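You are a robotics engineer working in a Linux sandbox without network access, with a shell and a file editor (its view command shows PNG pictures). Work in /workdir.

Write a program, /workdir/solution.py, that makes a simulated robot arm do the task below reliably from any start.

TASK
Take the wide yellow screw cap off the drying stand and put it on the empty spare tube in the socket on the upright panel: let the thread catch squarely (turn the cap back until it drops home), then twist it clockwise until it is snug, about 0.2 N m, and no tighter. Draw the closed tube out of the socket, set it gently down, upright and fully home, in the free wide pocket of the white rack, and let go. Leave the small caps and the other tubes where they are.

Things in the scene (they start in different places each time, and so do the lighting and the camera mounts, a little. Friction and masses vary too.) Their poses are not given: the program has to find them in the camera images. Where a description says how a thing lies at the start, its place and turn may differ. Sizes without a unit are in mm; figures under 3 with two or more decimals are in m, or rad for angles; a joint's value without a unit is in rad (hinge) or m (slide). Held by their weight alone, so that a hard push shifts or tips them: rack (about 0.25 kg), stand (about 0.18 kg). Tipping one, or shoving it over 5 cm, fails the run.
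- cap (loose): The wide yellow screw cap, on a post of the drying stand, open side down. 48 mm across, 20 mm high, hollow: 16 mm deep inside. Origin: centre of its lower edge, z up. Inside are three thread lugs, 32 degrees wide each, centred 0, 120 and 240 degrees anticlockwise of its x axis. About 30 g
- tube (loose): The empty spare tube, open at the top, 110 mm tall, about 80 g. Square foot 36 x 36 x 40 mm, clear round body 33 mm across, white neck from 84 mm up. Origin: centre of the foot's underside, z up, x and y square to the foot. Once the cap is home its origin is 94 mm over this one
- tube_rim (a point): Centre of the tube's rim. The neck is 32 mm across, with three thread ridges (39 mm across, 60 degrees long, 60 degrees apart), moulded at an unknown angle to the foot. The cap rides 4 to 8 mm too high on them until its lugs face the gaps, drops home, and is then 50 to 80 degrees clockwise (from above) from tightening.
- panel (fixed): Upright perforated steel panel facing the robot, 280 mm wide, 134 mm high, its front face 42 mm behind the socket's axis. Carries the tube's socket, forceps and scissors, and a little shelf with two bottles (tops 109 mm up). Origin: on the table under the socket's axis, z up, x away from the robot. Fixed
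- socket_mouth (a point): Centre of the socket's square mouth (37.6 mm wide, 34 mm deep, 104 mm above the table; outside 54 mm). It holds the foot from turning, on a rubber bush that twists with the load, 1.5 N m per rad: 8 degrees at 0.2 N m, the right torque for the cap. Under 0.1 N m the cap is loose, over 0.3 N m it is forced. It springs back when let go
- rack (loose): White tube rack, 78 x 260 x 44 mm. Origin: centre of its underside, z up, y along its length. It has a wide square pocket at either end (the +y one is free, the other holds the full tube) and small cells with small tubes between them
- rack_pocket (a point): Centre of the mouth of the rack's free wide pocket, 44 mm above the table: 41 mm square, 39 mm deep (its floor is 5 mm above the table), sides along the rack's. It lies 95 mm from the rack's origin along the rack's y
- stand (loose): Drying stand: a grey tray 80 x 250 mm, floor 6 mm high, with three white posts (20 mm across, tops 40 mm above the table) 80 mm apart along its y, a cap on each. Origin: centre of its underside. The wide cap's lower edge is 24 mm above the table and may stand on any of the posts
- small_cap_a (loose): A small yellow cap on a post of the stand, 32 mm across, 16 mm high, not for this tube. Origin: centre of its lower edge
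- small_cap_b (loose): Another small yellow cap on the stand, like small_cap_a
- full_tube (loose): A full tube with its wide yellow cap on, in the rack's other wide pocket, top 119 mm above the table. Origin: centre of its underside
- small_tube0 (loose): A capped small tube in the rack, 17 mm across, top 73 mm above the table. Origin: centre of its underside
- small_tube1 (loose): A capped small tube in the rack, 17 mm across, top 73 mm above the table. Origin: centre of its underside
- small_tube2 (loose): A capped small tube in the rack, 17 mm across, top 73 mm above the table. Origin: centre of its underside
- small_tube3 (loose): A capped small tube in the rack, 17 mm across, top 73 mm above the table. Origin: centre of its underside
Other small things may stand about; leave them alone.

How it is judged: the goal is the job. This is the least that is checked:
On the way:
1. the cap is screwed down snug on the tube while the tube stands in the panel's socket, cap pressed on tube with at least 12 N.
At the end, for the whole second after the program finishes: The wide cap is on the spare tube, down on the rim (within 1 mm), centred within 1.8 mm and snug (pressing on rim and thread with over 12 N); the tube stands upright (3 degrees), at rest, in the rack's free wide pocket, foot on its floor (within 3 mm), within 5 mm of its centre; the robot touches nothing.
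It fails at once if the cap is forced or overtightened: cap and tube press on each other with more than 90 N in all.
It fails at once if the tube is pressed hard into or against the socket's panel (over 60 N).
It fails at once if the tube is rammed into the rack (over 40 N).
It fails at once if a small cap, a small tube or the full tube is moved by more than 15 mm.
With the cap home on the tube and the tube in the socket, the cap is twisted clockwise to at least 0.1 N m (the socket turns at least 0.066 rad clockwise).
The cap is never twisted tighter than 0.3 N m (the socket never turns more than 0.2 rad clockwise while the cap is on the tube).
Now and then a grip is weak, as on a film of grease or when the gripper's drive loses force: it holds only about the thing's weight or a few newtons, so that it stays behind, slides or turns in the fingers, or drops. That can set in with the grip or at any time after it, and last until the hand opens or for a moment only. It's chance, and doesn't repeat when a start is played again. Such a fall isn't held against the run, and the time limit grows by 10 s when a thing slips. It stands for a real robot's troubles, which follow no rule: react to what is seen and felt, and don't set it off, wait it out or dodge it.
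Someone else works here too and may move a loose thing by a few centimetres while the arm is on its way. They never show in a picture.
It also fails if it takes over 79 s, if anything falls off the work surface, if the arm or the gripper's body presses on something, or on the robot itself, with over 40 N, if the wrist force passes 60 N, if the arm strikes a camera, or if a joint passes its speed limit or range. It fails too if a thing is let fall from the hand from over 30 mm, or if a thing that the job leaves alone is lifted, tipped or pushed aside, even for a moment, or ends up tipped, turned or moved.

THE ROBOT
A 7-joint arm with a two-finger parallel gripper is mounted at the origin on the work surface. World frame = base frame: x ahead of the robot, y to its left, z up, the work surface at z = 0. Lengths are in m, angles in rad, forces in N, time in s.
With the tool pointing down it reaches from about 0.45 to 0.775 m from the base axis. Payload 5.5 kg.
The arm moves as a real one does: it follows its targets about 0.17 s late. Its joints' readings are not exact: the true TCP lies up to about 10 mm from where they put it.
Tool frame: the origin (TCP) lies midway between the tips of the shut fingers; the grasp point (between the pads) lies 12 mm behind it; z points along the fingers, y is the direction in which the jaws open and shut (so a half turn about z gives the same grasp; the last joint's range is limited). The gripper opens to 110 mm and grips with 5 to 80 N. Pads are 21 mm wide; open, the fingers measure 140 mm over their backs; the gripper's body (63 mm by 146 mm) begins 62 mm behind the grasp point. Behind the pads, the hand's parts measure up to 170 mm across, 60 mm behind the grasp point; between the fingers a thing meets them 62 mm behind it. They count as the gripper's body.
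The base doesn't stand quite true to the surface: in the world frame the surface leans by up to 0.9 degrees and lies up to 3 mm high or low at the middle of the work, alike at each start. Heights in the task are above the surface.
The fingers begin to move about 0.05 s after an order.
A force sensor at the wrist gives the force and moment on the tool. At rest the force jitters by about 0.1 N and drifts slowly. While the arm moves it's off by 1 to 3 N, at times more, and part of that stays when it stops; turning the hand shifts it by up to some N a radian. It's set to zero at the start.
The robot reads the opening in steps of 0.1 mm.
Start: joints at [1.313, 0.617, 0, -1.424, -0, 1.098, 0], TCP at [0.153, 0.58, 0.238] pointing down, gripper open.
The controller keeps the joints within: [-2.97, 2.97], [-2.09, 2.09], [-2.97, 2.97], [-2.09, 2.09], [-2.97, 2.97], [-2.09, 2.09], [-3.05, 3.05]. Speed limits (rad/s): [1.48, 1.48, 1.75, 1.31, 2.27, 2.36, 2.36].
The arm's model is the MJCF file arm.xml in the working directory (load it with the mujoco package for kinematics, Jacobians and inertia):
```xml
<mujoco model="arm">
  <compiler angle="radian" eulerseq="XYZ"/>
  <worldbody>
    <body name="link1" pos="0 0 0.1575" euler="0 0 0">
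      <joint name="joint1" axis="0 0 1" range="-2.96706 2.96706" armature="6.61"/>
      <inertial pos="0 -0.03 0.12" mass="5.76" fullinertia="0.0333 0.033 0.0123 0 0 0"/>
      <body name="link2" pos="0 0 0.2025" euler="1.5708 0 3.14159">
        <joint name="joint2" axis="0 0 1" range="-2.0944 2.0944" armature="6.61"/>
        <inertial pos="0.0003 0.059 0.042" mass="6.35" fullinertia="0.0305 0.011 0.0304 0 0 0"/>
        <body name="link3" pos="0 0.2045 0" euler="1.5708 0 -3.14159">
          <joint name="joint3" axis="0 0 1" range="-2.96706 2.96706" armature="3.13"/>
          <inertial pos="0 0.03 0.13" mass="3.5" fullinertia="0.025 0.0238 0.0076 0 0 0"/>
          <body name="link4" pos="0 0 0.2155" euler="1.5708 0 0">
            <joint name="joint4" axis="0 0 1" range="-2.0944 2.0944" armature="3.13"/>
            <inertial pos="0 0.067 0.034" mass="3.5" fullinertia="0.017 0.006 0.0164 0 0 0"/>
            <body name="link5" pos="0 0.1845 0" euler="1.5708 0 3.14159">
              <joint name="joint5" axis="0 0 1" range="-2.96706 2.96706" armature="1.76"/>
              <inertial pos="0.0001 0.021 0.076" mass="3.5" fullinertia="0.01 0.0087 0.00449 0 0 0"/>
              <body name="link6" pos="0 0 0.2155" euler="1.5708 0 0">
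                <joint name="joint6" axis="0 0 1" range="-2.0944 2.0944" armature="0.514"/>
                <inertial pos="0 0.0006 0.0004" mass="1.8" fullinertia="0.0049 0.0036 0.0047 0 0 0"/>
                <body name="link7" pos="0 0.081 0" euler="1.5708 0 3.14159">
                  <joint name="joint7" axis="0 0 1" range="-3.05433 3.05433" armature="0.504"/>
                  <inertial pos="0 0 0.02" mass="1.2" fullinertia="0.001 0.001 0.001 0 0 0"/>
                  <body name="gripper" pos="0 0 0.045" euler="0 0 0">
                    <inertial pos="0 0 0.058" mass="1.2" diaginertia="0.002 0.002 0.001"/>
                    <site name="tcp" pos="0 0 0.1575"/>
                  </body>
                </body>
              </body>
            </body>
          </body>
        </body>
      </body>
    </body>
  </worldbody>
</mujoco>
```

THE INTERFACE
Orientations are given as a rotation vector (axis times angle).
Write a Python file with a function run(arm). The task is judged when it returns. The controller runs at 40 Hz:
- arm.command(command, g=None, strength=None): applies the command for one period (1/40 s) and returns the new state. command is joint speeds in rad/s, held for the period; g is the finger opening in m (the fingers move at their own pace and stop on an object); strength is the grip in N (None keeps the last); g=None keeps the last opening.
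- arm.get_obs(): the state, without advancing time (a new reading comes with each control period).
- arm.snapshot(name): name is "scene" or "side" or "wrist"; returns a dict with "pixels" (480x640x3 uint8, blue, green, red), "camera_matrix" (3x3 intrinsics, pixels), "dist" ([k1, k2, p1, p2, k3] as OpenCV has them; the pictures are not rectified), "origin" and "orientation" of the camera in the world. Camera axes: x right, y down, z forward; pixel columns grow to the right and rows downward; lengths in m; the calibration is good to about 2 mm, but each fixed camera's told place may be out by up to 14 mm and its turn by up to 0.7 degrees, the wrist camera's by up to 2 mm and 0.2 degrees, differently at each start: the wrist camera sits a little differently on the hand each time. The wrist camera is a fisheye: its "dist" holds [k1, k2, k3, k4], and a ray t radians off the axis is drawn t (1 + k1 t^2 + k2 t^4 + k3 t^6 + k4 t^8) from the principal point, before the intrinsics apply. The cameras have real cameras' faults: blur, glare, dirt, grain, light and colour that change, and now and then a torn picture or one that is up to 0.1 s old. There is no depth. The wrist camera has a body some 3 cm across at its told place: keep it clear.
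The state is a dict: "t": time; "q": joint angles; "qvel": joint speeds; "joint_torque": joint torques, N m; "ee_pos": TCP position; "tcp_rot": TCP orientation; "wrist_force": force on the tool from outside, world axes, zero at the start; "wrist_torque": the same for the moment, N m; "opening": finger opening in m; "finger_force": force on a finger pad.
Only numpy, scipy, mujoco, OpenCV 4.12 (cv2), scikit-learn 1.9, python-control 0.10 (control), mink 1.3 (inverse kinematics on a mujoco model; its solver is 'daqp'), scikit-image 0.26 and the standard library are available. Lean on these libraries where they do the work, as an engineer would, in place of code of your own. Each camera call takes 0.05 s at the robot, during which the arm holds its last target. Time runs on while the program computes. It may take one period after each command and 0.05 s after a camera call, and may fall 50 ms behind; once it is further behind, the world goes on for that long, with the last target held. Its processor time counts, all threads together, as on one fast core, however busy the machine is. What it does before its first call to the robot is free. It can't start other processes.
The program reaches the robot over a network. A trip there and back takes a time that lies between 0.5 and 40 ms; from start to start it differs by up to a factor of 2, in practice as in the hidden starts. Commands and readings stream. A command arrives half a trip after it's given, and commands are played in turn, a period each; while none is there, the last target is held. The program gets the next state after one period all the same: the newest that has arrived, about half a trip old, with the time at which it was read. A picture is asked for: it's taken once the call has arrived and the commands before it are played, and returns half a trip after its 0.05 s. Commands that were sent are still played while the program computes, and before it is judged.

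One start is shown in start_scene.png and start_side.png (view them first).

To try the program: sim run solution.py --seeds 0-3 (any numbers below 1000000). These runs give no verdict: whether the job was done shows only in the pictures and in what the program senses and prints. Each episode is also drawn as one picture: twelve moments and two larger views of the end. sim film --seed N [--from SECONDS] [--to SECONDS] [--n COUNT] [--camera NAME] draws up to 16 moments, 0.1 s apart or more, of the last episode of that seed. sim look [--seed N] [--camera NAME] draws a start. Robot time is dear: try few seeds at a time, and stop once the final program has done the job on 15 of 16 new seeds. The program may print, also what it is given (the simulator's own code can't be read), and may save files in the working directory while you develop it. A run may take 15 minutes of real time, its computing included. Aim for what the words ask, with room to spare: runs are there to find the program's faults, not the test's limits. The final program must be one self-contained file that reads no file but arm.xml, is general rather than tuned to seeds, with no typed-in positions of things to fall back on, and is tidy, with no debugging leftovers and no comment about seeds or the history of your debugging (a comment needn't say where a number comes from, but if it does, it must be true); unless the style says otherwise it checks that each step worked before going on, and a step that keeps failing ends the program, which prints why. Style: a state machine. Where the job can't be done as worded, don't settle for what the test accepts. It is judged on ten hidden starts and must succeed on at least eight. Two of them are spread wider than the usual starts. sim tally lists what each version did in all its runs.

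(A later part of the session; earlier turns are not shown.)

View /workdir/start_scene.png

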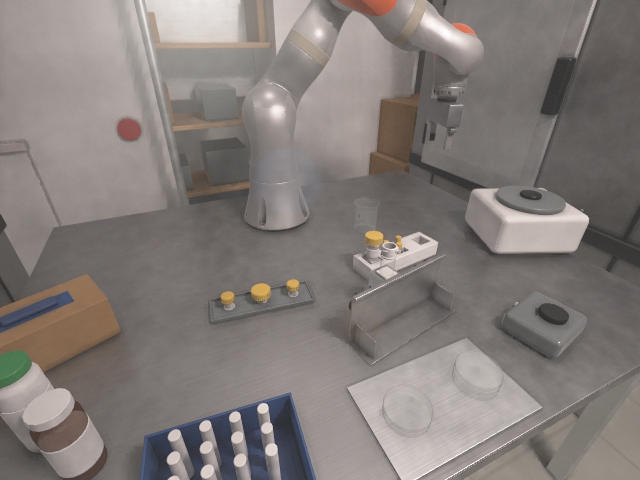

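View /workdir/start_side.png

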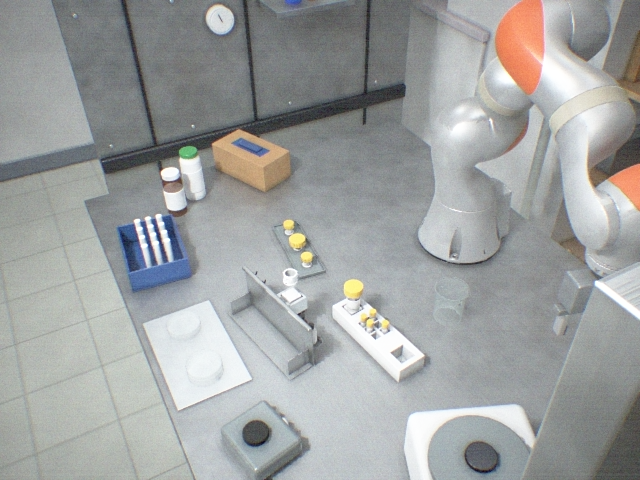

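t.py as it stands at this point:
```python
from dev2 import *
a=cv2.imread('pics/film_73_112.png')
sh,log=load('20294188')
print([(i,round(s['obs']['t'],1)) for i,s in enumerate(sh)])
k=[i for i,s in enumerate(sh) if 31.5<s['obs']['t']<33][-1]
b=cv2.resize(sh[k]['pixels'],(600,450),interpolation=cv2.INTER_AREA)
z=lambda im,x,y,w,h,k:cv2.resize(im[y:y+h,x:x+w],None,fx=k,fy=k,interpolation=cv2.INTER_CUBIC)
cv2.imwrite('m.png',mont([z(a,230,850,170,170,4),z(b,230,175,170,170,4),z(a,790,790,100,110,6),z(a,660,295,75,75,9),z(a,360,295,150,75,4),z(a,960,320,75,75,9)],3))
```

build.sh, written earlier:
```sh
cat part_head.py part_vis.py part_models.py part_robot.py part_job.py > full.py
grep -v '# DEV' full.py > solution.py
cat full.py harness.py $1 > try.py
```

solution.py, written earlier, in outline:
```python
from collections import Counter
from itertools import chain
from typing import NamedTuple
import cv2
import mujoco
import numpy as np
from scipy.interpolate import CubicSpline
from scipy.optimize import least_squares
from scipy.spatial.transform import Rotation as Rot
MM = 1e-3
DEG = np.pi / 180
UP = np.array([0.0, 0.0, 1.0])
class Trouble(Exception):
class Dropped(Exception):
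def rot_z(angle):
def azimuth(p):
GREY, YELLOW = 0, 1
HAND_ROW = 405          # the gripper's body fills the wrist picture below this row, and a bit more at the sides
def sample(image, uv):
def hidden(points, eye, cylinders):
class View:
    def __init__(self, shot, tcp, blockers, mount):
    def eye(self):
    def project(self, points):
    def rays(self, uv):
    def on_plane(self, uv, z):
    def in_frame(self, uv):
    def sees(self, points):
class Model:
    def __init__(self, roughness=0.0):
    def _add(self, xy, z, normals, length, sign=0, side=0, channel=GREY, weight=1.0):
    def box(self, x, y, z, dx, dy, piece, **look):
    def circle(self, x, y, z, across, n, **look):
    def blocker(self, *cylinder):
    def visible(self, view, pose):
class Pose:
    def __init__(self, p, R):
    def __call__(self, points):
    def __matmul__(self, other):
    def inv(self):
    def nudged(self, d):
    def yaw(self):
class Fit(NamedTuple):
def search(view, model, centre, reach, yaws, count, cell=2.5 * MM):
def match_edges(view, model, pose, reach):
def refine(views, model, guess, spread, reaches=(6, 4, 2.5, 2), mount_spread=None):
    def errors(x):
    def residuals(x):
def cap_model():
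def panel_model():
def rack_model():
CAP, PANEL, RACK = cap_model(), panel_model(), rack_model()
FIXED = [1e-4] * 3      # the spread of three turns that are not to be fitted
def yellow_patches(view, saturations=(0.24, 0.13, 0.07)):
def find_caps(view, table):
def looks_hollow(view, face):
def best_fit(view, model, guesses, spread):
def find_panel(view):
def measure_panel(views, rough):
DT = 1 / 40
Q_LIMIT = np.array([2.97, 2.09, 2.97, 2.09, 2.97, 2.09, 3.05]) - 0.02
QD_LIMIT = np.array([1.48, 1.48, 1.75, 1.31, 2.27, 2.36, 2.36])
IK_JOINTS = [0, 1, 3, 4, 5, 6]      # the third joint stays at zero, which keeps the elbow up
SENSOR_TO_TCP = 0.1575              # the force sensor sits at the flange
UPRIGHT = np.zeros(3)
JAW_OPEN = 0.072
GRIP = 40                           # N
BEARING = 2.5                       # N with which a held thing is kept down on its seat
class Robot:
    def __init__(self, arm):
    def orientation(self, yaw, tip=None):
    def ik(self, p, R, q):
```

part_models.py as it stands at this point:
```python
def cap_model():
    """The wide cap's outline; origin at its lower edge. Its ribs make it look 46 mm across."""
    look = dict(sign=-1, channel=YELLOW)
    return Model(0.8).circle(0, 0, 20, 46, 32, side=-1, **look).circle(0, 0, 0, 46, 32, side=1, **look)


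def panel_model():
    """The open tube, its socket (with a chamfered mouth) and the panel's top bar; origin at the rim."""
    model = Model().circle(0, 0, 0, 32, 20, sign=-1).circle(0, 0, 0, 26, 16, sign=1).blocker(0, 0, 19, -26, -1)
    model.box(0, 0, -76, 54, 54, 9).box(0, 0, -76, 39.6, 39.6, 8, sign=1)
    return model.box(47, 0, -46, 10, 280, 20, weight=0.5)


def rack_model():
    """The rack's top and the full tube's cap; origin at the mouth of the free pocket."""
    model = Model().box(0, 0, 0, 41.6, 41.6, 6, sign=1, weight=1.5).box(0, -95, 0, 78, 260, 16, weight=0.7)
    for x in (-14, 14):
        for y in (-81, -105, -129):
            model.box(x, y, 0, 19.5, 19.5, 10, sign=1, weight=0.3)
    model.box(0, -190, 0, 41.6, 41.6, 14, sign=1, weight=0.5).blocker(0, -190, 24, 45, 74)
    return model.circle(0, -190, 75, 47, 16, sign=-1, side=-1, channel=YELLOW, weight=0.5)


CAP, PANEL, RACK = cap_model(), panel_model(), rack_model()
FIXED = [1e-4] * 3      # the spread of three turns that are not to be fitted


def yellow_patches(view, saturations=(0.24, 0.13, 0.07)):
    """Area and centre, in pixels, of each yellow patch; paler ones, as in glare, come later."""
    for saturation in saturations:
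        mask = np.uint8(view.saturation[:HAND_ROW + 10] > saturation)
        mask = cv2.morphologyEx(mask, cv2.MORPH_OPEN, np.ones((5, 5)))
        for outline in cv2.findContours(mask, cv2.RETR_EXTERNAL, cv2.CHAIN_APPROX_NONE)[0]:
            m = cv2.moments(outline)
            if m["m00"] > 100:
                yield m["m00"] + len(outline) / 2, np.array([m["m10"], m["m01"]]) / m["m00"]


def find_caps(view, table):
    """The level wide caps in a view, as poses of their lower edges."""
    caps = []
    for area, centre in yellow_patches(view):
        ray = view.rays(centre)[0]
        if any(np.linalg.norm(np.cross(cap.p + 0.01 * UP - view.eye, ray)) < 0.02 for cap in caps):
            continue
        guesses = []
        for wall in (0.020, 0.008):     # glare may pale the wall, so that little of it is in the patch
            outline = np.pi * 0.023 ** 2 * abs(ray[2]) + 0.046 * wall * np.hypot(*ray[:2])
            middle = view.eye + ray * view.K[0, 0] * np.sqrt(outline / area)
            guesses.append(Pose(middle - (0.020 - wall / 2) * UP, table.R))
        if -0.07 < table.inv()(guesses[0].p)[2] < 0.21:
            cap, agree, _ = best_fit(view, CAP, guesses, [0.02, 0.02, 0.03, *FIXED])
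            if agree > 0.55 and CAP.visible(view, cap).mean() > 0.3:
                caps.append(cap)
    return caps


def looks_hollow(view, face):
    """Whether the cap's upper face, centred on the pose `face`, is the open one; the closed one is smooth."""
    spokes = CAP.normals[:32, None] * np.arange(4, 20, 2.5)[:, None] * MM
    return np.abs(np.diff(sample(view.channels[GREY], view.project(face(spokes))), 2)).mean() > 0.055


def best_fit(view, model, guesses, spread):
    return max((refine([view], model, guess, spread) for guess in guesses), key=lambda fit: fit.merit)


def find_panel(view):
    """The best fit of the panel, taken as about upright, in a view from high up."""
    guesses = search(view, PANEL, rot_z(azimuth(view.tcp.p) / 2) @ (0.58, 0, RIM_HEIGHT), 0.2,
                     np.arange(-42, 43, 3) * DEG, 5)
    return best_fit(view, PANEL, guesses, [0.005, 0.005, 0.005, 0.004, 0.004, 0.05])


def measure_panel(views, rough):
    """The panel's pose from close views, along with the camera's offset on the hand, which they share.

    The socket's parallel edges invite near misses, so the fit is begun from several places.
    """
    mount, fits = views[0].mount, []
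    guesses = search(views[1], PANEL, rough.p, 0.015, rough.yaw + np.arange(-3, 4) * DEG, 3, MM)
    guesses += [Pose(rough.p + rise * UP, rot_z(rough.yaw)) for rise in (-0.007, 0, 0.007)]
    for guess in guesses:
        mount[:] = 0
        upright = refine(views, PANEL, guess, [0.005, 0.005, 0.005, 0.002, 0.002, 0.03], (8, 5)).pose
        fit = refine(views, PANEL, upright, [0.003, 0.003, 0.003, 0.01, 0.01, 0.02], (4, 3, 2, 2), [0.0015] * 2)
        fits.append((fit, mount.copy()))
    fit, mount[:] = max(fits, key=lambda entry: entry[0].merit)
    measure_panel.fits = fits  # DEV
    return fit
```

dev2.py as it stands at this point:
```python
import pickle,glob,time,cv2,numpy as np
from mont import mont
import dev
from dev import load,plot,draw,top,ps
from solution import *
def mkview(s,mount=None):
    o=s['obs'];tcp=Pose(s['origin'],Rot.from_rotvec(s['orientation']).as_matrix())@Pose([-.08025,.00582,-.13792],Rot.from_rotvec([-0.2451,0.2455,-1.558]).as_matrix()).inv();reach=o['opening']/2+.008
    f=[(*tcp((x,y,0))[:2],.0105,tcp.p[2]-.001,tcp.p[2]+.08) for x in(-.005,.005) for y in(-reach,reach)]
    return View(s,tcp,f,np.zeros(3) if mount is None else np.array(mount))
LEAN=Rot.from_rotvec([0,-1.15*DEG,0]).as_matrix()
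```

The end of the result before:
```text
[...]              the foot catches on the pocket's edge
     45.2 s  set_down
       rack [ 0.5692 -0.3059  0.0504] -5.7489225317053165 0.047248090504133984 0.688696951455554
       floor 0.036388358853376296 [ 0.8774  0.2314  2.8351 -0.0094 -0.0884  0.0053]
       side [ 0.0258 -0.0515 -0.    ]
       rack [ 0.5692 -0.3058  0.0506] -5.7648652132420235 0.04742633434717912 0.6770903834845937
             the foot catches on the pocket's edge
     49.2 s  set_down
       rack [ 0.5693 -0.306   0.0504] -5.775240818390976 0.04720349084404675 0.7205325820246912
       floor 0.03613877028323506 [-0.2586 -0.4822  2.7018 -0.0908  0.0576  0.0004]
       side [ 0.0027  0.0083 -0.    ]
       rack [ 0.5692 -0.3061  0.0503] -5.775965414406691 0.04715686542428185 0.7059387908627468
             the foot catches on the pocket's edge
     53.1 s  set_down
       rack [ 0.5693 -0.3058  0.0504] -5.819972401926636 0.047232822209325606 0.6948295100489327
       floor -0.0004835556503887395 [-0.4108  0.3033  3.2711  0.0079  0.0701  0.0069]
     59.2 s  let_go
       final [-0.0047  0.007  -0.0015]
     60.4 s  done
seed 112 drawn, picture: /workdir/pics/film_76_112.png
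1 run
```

```bash
cd /workdir && cat > t.py <<'E'
from dev2 import *
import os
f=sorted(glob.glob('d/r*.pkl'),key=os.path.getmtime)[-1];print(f)
sh,log=pickle.load(open(f,'rb'))
ims=[]
for i,s in enumerate(sh):
    t=s['obs']['t']
    if 18<t<32 or t>59:
        v=mkview(s); c=v.project(v.tcp((0,0,-0.009 if s['obs']['opening']<.06 else 0.035)))
        im=cv2.getRectSubPix(cv2.normalize(v.pixels,None,0,255,cv2.NORM_MINMAX),(170,170),(float(c[0]),float(c[1])))
        im=cv2.resize(im,None,fx=2.6,fy=2.6,interpolation=cv2.INTER_CUBIC);cv2.putText(im,f"{i} {t:.1f} {s['obs']['opening']*1e3:.1f}",(3,20),0,.7,(0,0,255),2);ims.append(im)
cv2.imwrite('m.png',mont(ims,4)); plot(log,21,31)
E
python t.py
```

View /workdir/m.png

View /workdir/m2.png

```text
d/r20428873.pkl
```

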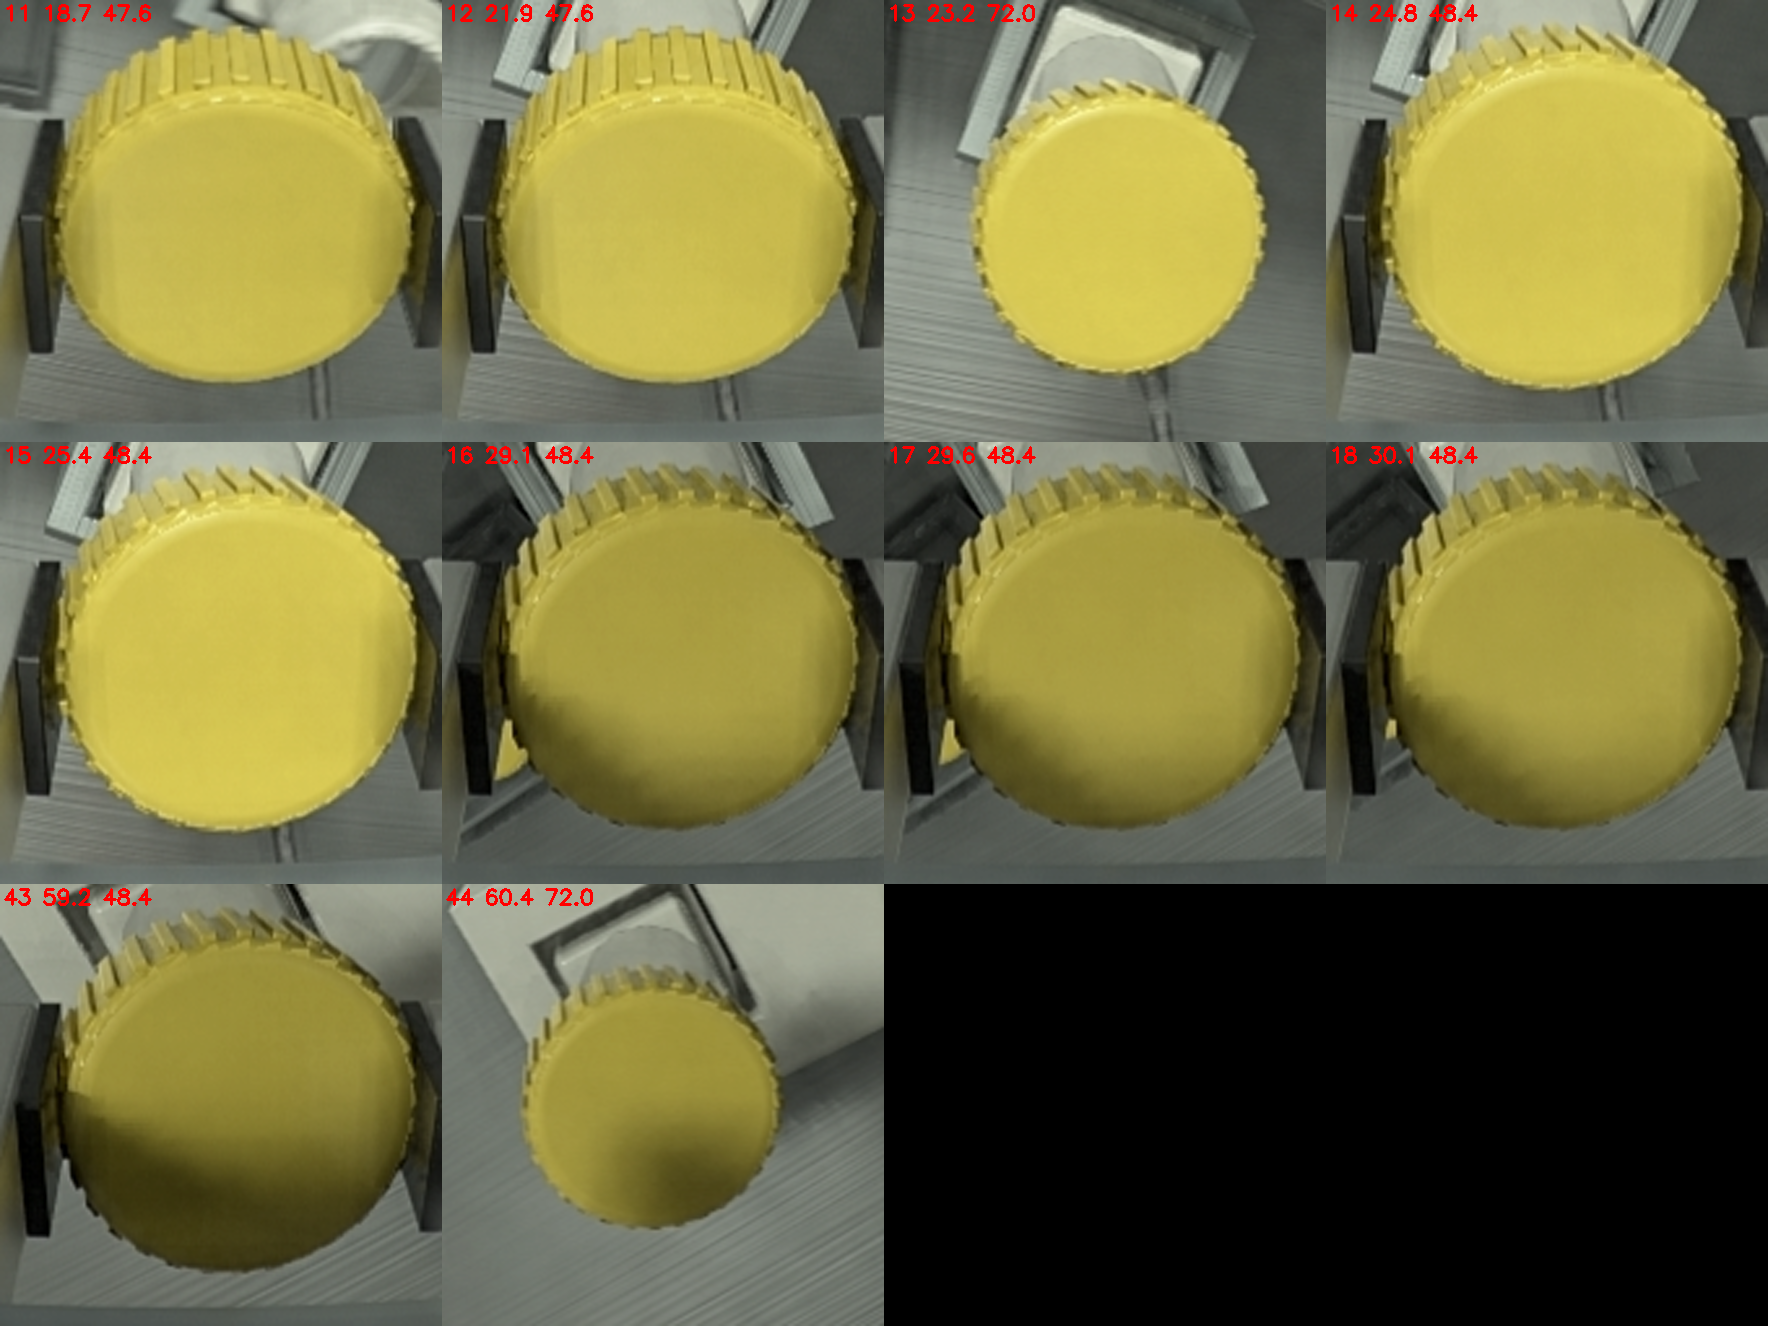

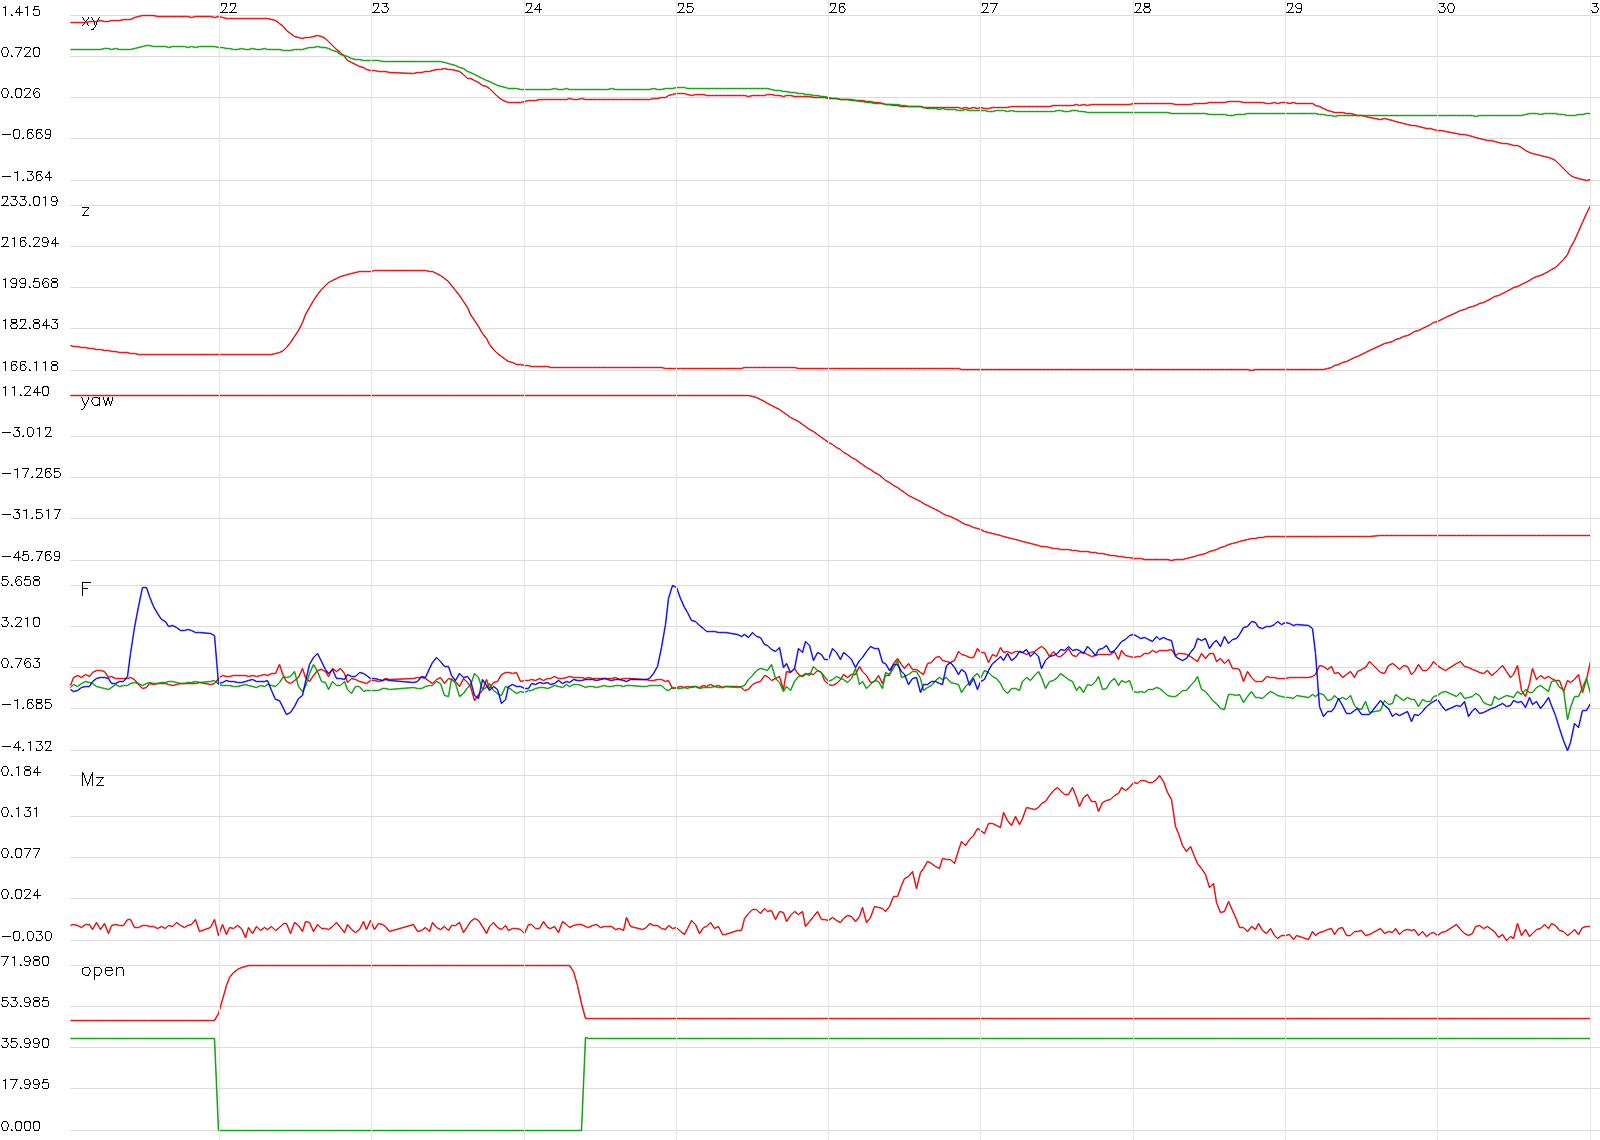

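```bash
cd /workdir && python - <<'E'
s=open('part_models.py').read()
a=s.index('def looks_hollow')
s=s[:a]+'''def cap_tilt(view, cap):
    """The tilt of a cap that was fitted as level. Its outline hardly shows a tilt, but its smooth top face shifts."""
    grey = view.channels[GREY]
    slope = np.hypot(cv2.Sobel(grey, cv2.CV_32F, 1, 0), cv2.Sobel(grey, cv2.CV_32F, 0, 1)) / 8
    rough = slope / (slope + view.faintest_edge)
    tilts = np.mgrid[-24:25:2, -24:25:2, 0:1].reshape(3, -1).T * DEG
    rings = np.array([CAP.normals[:32] * radius + (0, 0, 10) for radius in (19, 20.5, 22, 23.5)]).reshape(-1, 3) * MM
    points = cap(rings @ Rot.from_rotvec(tilts).as_matrix().transpose(0, 2, 1) + (0, 0, 0.010))
    inside, outside = np.split(sample(rough, view.project(points)), 2, axis=1)
    cap_tilt.last = tilts[np.argmax(np.sum(outside - inside, 1))], np.max(np.mean(outside - inside, 1))  # DEV
    return np.linalg.norm(tilts[np.argmax(np.sum(outside - inside, 1))])


'''+s[a:]
open('part_models.py','w').write(s)
E
sh build.sh; sed -i 's/from solution import/from full import/' dev2.py; cat > t.py <<'E'
from dev2 import *
import os,time
rows=[];keep=[]
for f in sorted(glob.glob('d/r*.pkl'),key=os.path.getmtime):
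    sh,log=pickle.load(open(f,'rb'));out=[]
    for i,s in enumerate(sh):
        if s['name']=='wrist' and .044<s['obs']['opening']<.052 and s['obs']['finger_force']>1:
            v=mkview(s)
            if v.tcp.R[2,2]>-.99: continue
            cap,ag,_=max((refine([v],CAP,Pose(v.tcp((0,0,z)),LEAN),[.005]*3+FIXED,(10,5,2)) for z in(.001,.01)),key=lambda f:f[1])
            t0=time.process_time();t=cap_tilt(v,cap);dt=time.process_time()-t0
            tv=v.tcp.R.T@cap_tilt.last[0]/DEG
            out.append('%.0f'%(t/DEG)+('?' if ag<.4 else ''));rows.append((*tv[:2],cap_tilt.last[1],ag));keep.append((f,i,cap))
    if out: print(f,' '.join(out))
rows=np.array(rows);print(len(rows),np.median(rows,0),np.percentile(rows,[5,95],axis=0),dt)
pickle.dump((rows,keep),open('tilt.pkl','wb'))
E
python t.py
```

```text
d/r17052071.pkl 3 4 4 4
d/r17052072.pkl 4 4 6 8
d/r17323770.pkl 4 4 8 8 7 6 8 4
d/r17323772.pkl 3 3 6 8 6 6 2 0
d/r17323767.pkl 9 3 8 9 6 6 6 6
d/r17323766.pkl 7 4 6 4 4 6 3 4
d/r17468843.pkl 6 4 2 6
d/r17468849.pkl 2 3 0 7 9 9
d/r17468602.pkl 0 3 3 2 8 8 2 3
d/r17468610.pkl 7 6 6 6 9 9 7 2
d/r17492427.pkl 6 6 6 6 6 6
d/r17533055.pkl 2 7 4 4
d/r17505258.pkl 4 4 4 4 4 4 4 4
d/r17535698.pkl 6 6 7 6 6 6 7 7
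d/r17849738.pkl 0 2 4 2 4 7 6 6 6 4 6
d/r17849731.pkl 4 6 4 6 6 8 8 3 12 12 4
d/r17849701.pkl 0 0 4 6 0 7 8 3 10 6 6 6
d/r17849682.pkl 2 3 8 2 3 6 4 6 8 8 2 8
d/r17913254.pkl 4 4 4 2 6 6 6 6 4 6 4
d/r17917414.pkl 4 4 0 3 3 3 3 3 3
d/r17910008.pkl 6 0 4 6 7 6 7 7 0 7 7
d/r17925389.pkl 4 0 0 4 2 2 2 4 4 4 4
d/r18289077.pkl 4 0 8 0 7 6 6 6 6 7 6 0
d/r18289031.pkl 2 3 10 2 9 4 4 4 6 0 6 6 6
d/r18289034.pkl 6 4 6 0 4 0 7 7 7 4 6 3 4 6
d/r18397632.pkl 3 6
d/r18397419.pkl 8 6
d/r18417487.pkl 0 0 16 9 17 18 17 17 18 17
d/r18397893.pkl 6 7 7 6 7 6 6 6 6 7 7 7 7 7
d/r18397579.pkl 0 0 7 7 4 8 8 9 6 8 4 6 4 6 4
d/r18446942.pkl 8 4 18 23 7 6 6 28 28 6
d/r18807363.pkl 4 4 15 15 21 20 20
d/r18807881.pkl 4 4 3 4 6 3 3 3 4 2 2 2 2
d/r18807535.pkl 6 6 6 8 6 10 8 8 10 4 6 6 6 6 6 4 6 6 6 6 6 6 6 7 6 6
d/r18807509.pkl 8 0 27 16 6 6 6 4 4 0 4 2 4 0 0 0 4 0
d/r19023805.pkl 6 6 7
d/r19023875.pkl 6 6 6 8 6 10 10 10 9 6 6 6 7
d/r19023379.pkl 3 4 16 22 20 21 18 2 2 4 4 3 3 3 8 6 6 6 6
d/r19023723.pkl 4 6 4 0 0 3 0 0 0 2 0 6 7 6 6 6 6 6 6 6 7 6 7 7 6
d/r19139928.pkl 3 7 7 4 7 6 6 6 4 8 6 3 3 3 4
d/r19139822.pkl 2 12 6 3 3 2 4 3 6 10 10 10 12 14 2 10 12 10 6 6 6 9 10 12 2 14 12
d/r19139658.pkl 0 4 8 7 0 6 6 7 6 6 6 6 2 6 2 6 7 6 3
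d/r19139888.pkl 4 4 2 0 4 2 7 0 0 3 2 6 0 0 2 3 2
d/r19554603.pkl 13 11 8 7 3 6 3 3 12 8 10 0 3
d/r19554451.pkl 6 6 8 6 10 10 8 4 7 6 7 6
d/r19554458.pkl 0 0 8 7 0 8 8 7 4 4 4 4 4
d/r19697507.pkl 4 11
d/r19724594.pkl 12 12 16 18 12 15 16 3 3 8 4 10 6 4 3 2 6 2
d/r19812268.pkl 4 4 16 13 10 16 4 4 6 8 8 6 9 3 2 4 2 4
d/r20294169.pkl 8 8 2 4 8 14 4 4 6 6 6 6 6
d/r20294188.pkl 3 6 6 6 4 8 4 4 10 7 10 2 12
d/r20428873.pkl 6 6 6 6 21 21 18 18 18 22 24 24 24 24 24 24 24 24 24 24 22 22 20 24 22 24 24 24 24 24 20 24 20 22
610 [ 0.   -0.03  0.3   0.84] [[-13.14  -7.4    0.19   0.62]
 [  7.93  10.96   0.38   0.92]] 0.0072548469999986764
```

```bash
cd /workdir && cat > t.py <<'E'
from dev2 import *
rows,keep=pickle.load(open('tilt.pkl','rb'))
ims=[];cnt={}
for r,(f,i,cap) in zip(rows,keep):
    if np.hypot(*r[:2])>9.5 and cnt.get(f,0)<2:
        cnt[f]=cnt.get(f,0)+1
        v=mkview(pickle.load(open(f,'rb'))[0][i]);im=draw(v,CAP,cap,85,1.75);cv2.putText(im,f"{f[3:-4]} {i} {r[0]:.0f} {r[1]:.0f}",(3,20),0,.6,(0,255,0),2);ims.append(im)
cv2.imwrite('m.png',mont(ims,6));print(len(ims))
E
python t.py
```

View /workdir/m.png

```text
34
```

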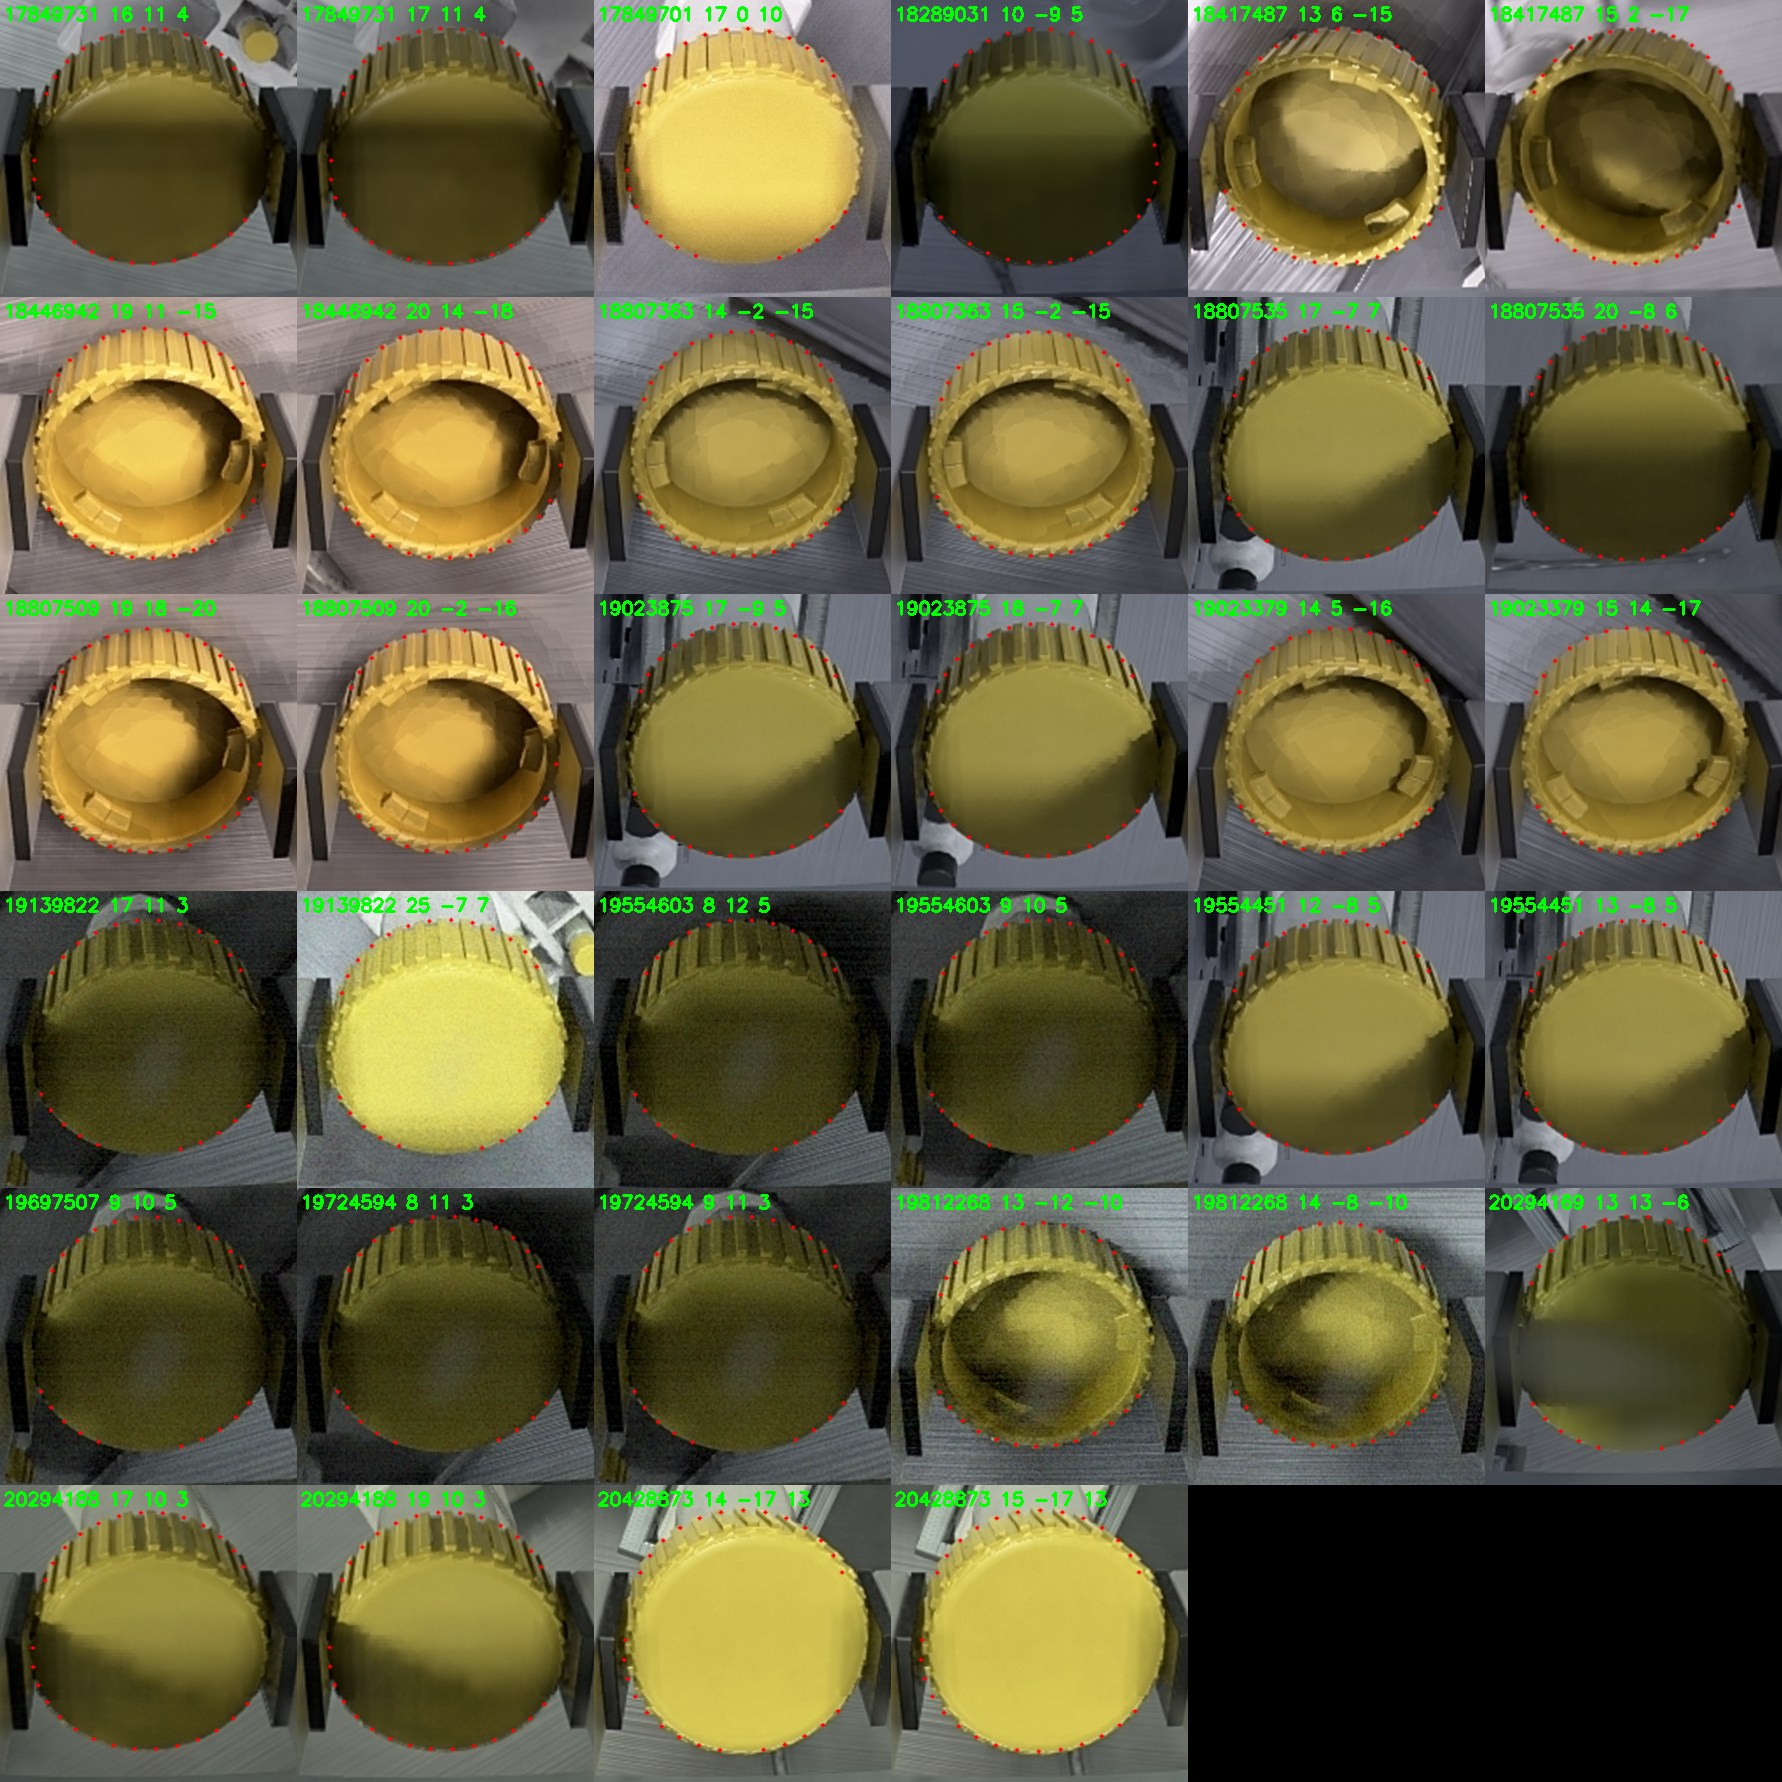

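```bash
cd /workdir && python - <<'E'
s=open('part_models.py').read()
a=s.index('def cap_tilt');b=s.index('def looks_hollow')
s=s[:a]+'''def cap_tilt(view, cap):
    """The tilt of a cap that was fitted as level. Its outline hardly shows a tilt, but its ribs run along its axis."""
    around, z = np.mgrid[-65:65:130j, 3:14:8j].reshape(2, -1)
    around = around * DEG + azimuth(cap.inv()(view.eye))
    wall = cap(np.c_[23 * np.cos(around), 23 * np.sin(around), z] * MM)
    uv = view.project(wall)
    slope = np.stack([sample(cv2.Scharr(view.channels[GREY], cv2.CV_32F, *order), uv) / 32
                      for order in ((1, 0), (0, 1))], -1)
    size = np.linalg.norm(slope, axis=1) + 1e-9
    tilts = np.mgrid[-24:25:2, -24:25:2].reshape(2, -1).T * DEG
    ribs = np.c_[tilts, np.ones(len(tilts))] @ (view.project(wall[:, None] + cap.R.T * MM) - uv[:, None])
    askew = np.einsum("ptk,pk->tp", ribs, slope) / np.linalg.norm(ribs, axis=2).T / size
    score = 1 / (1 + (askew / 0.15) ** 2) @ (size / (size + 2 * view.faintest_edge)) ** 2
    cap_tilt.last = np.r_[tilts[score.argmax()], 0], score.max() / len(size)  # DEV
    return np.linalg.norm(tilts[score.argmax()])


'''+s[b:]
open('part_models.py','w').write(s)
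E
sh build.sh; cat > t.py <<'E'
from dev2 import *
import os,time
_,keep=pickle.load(open('tilt.pkl','rb'));rows=[];last=None;out=[]
for f,i,cap in keep:
    if f!=last:
        if out: print(last,' '.join(out))
        sh=pickle.load(open(f,'rb'))[0];last=f;out=[]
    v=mkview(sh[i]);t0=time.process_time();t=cap_tilt(v,cap);dt=time.process_time()-t0
    out.append('%.0f'%(t/DEG));rows.append((*(v.tcp.R.T@cap_tilt.last[0]/DEG)[:2],cap_tilt.last[1]))
print(last,' '.join(out));rows=np.array(rows);print(len(rows),np.median(rows,0),np.percentile(rows[:-30],[1,5,95,99],axis=0),dt)
E
python t.py
```

```text
d/r17052071.pkl 0 2 2 3
d/r17052072.pkl 3 4 0 0
d/r17323770.pkl 0 0 2 2 0 2 2 2
d/r17323772.pkl 0 0 2 3 0 2 0 0
d/r17323767.pkl 3 3 2 0 6 6 2 0
d/r17323766.pkl 3 3 0 3 2 2 4 4
d/r17468843.pkl 3 6 2 2
d/r17468849.pkl 3 4 2 0 3 3
d/r17468602.pkl 3 3 0 0 0 3 0 3
d/r17468610.pkl 3 3 2 0 2 2 0 0
d/r17492427.pkl 0 0 2 0 0 3
d/r17533055.pkl 4 0 0 0
d/r17505258.pkl 3 0 0 0 4 0 0 0
d/r17535698.pkl 0 0 0 0 4 0 2 0
d/r17849738.pkl 8 2 0 6 2 2 2 0 0 0 0
d/r17849731.pkl 0 0 2 2 4 4 0 2 2 2 2
d/r17849701.pkl 0 0 0 2 3 0 3 3 3 3 2 0
d/r17849682.pkl 0 4 4 0 2 2 2 2 2 2 2 8
d/r17913254.pkl 0 3 0 0 0 0 4 0 0 0 3
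d/r17917414.pkl 0 0 0 4 4 4 4 4 4
d/r17910008.pkl 3 3 0 2 4 2 4 0 0 0 0
d/r17925389.pkl 0 0 2 2 4 4 2 3 3 3 0
d/r18289077.pkl 9 3 2 2 2 2 4 0 0 0 0 0
d/r18289031.pkl 4 4 4 4 3 2 2 2 2 0 0 0 0
d/r18289034.pkl 0 0 0 2 2 0 0 0 0 0 0 0 0 0
d/r18397632.pkl 3 3
d/r18397419.pkl 0 0
d/r18417487.pkl 0 0 14 14 14 15 15 15 15 15
d/r18397893.pkl 0 0 0 8 4 4 2 3 2 2 2 2 2 2
d/r18397579.pkl 0 3 4 0 2 0 2 0 2 2 2 2 2 2 2
d/r18446942.pkl 0 0 4 2 2 0 0 0 0 0
d/r18807363.pkl 3 3 7 2 0 4 2
d/r18807881.pkl 0 2 0 2 0 3 3 3 4 0 4 4 4
d/r18807535.pkl 0 0 0 0 0 0 0 0 0 0 0 3 3 3 3 0 0 0 3 2 3 0 0 0 3 3
d/r18807509.pkl 0 0 0 2 2 2 2 2 2 4 4 4 4 3 3 3 3 3
d/r19023805.pkl 3 0 0
d/r19023875.pkl 0 0 0 2 0 0 0 0 0 0 0 0 0
d/r19023379.pkl 3 3 10 0 2 2 2 0 6 2 2 2 2 0 4 2 0 0 2
d/r19023723.pkl 3 0 2 0 0 0 4 0 0 2 0 2 2 2 2 2 2 2 2 2 2 2 2 2 2
d/r19139928.pkl 2 0 2 0 2 0 3 2 2 2 0 0 2 0 2
d/r19139822.pkl 4 4 0 2 0 3 3 3 4 2 2 2 2 4 0 4 2 4 2 3 0 2 2 4 6 3 0
d/r19139658.pkl 8 17 12 8 6 6 8 8 8 8 2 2 2 2 4 2 4 2 2
d/r19139888.pkl 0 0 2 2 0 2 0 2 2 2 2 2 0 0 0 0 4
d/r19554603.pkl 0 0 0 0 2 3 3 2 3 3 3 3 3
d/r19554451.pkl 3 0 2 0 0 0 0 0 0 0 0 0
d/r19554458.pkl 8 11 10 8 6 8 8 10 2 2 2 2 2
d/r19697507.pkl 0 0
d/r19724594.pkl 0 0 2 2 2 0 2 2 2 0 0 0 2 2 2 10 0 2
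d/r19812268.pkl 0 0 0 2 2 2 0 2 0 0 2 2 0 2 2 4 4 4
d/r20294169.pkl 0 0 2 2 0 0 0 0 0 0 0 0 0
d/r20294188.pkl 0 0 0 2 0 3 3 3 3 3 3 3 3
d/r20428873.pkl 0 3 0 2 16 18 16 13 16 12 13 12 13 13 13 13 13 13 13 13 13 13 13 13 13 13 13 13 13 13 13 16 13 16
610 [0.   0.   0.18] [[-8.   -1.61  0.07]
 [-2.76 -1.06  0.09]
 [ 4.45  1.17  0.27]
 [ 8.25 12.87  0.3 ]] 0.09479968400000871
```

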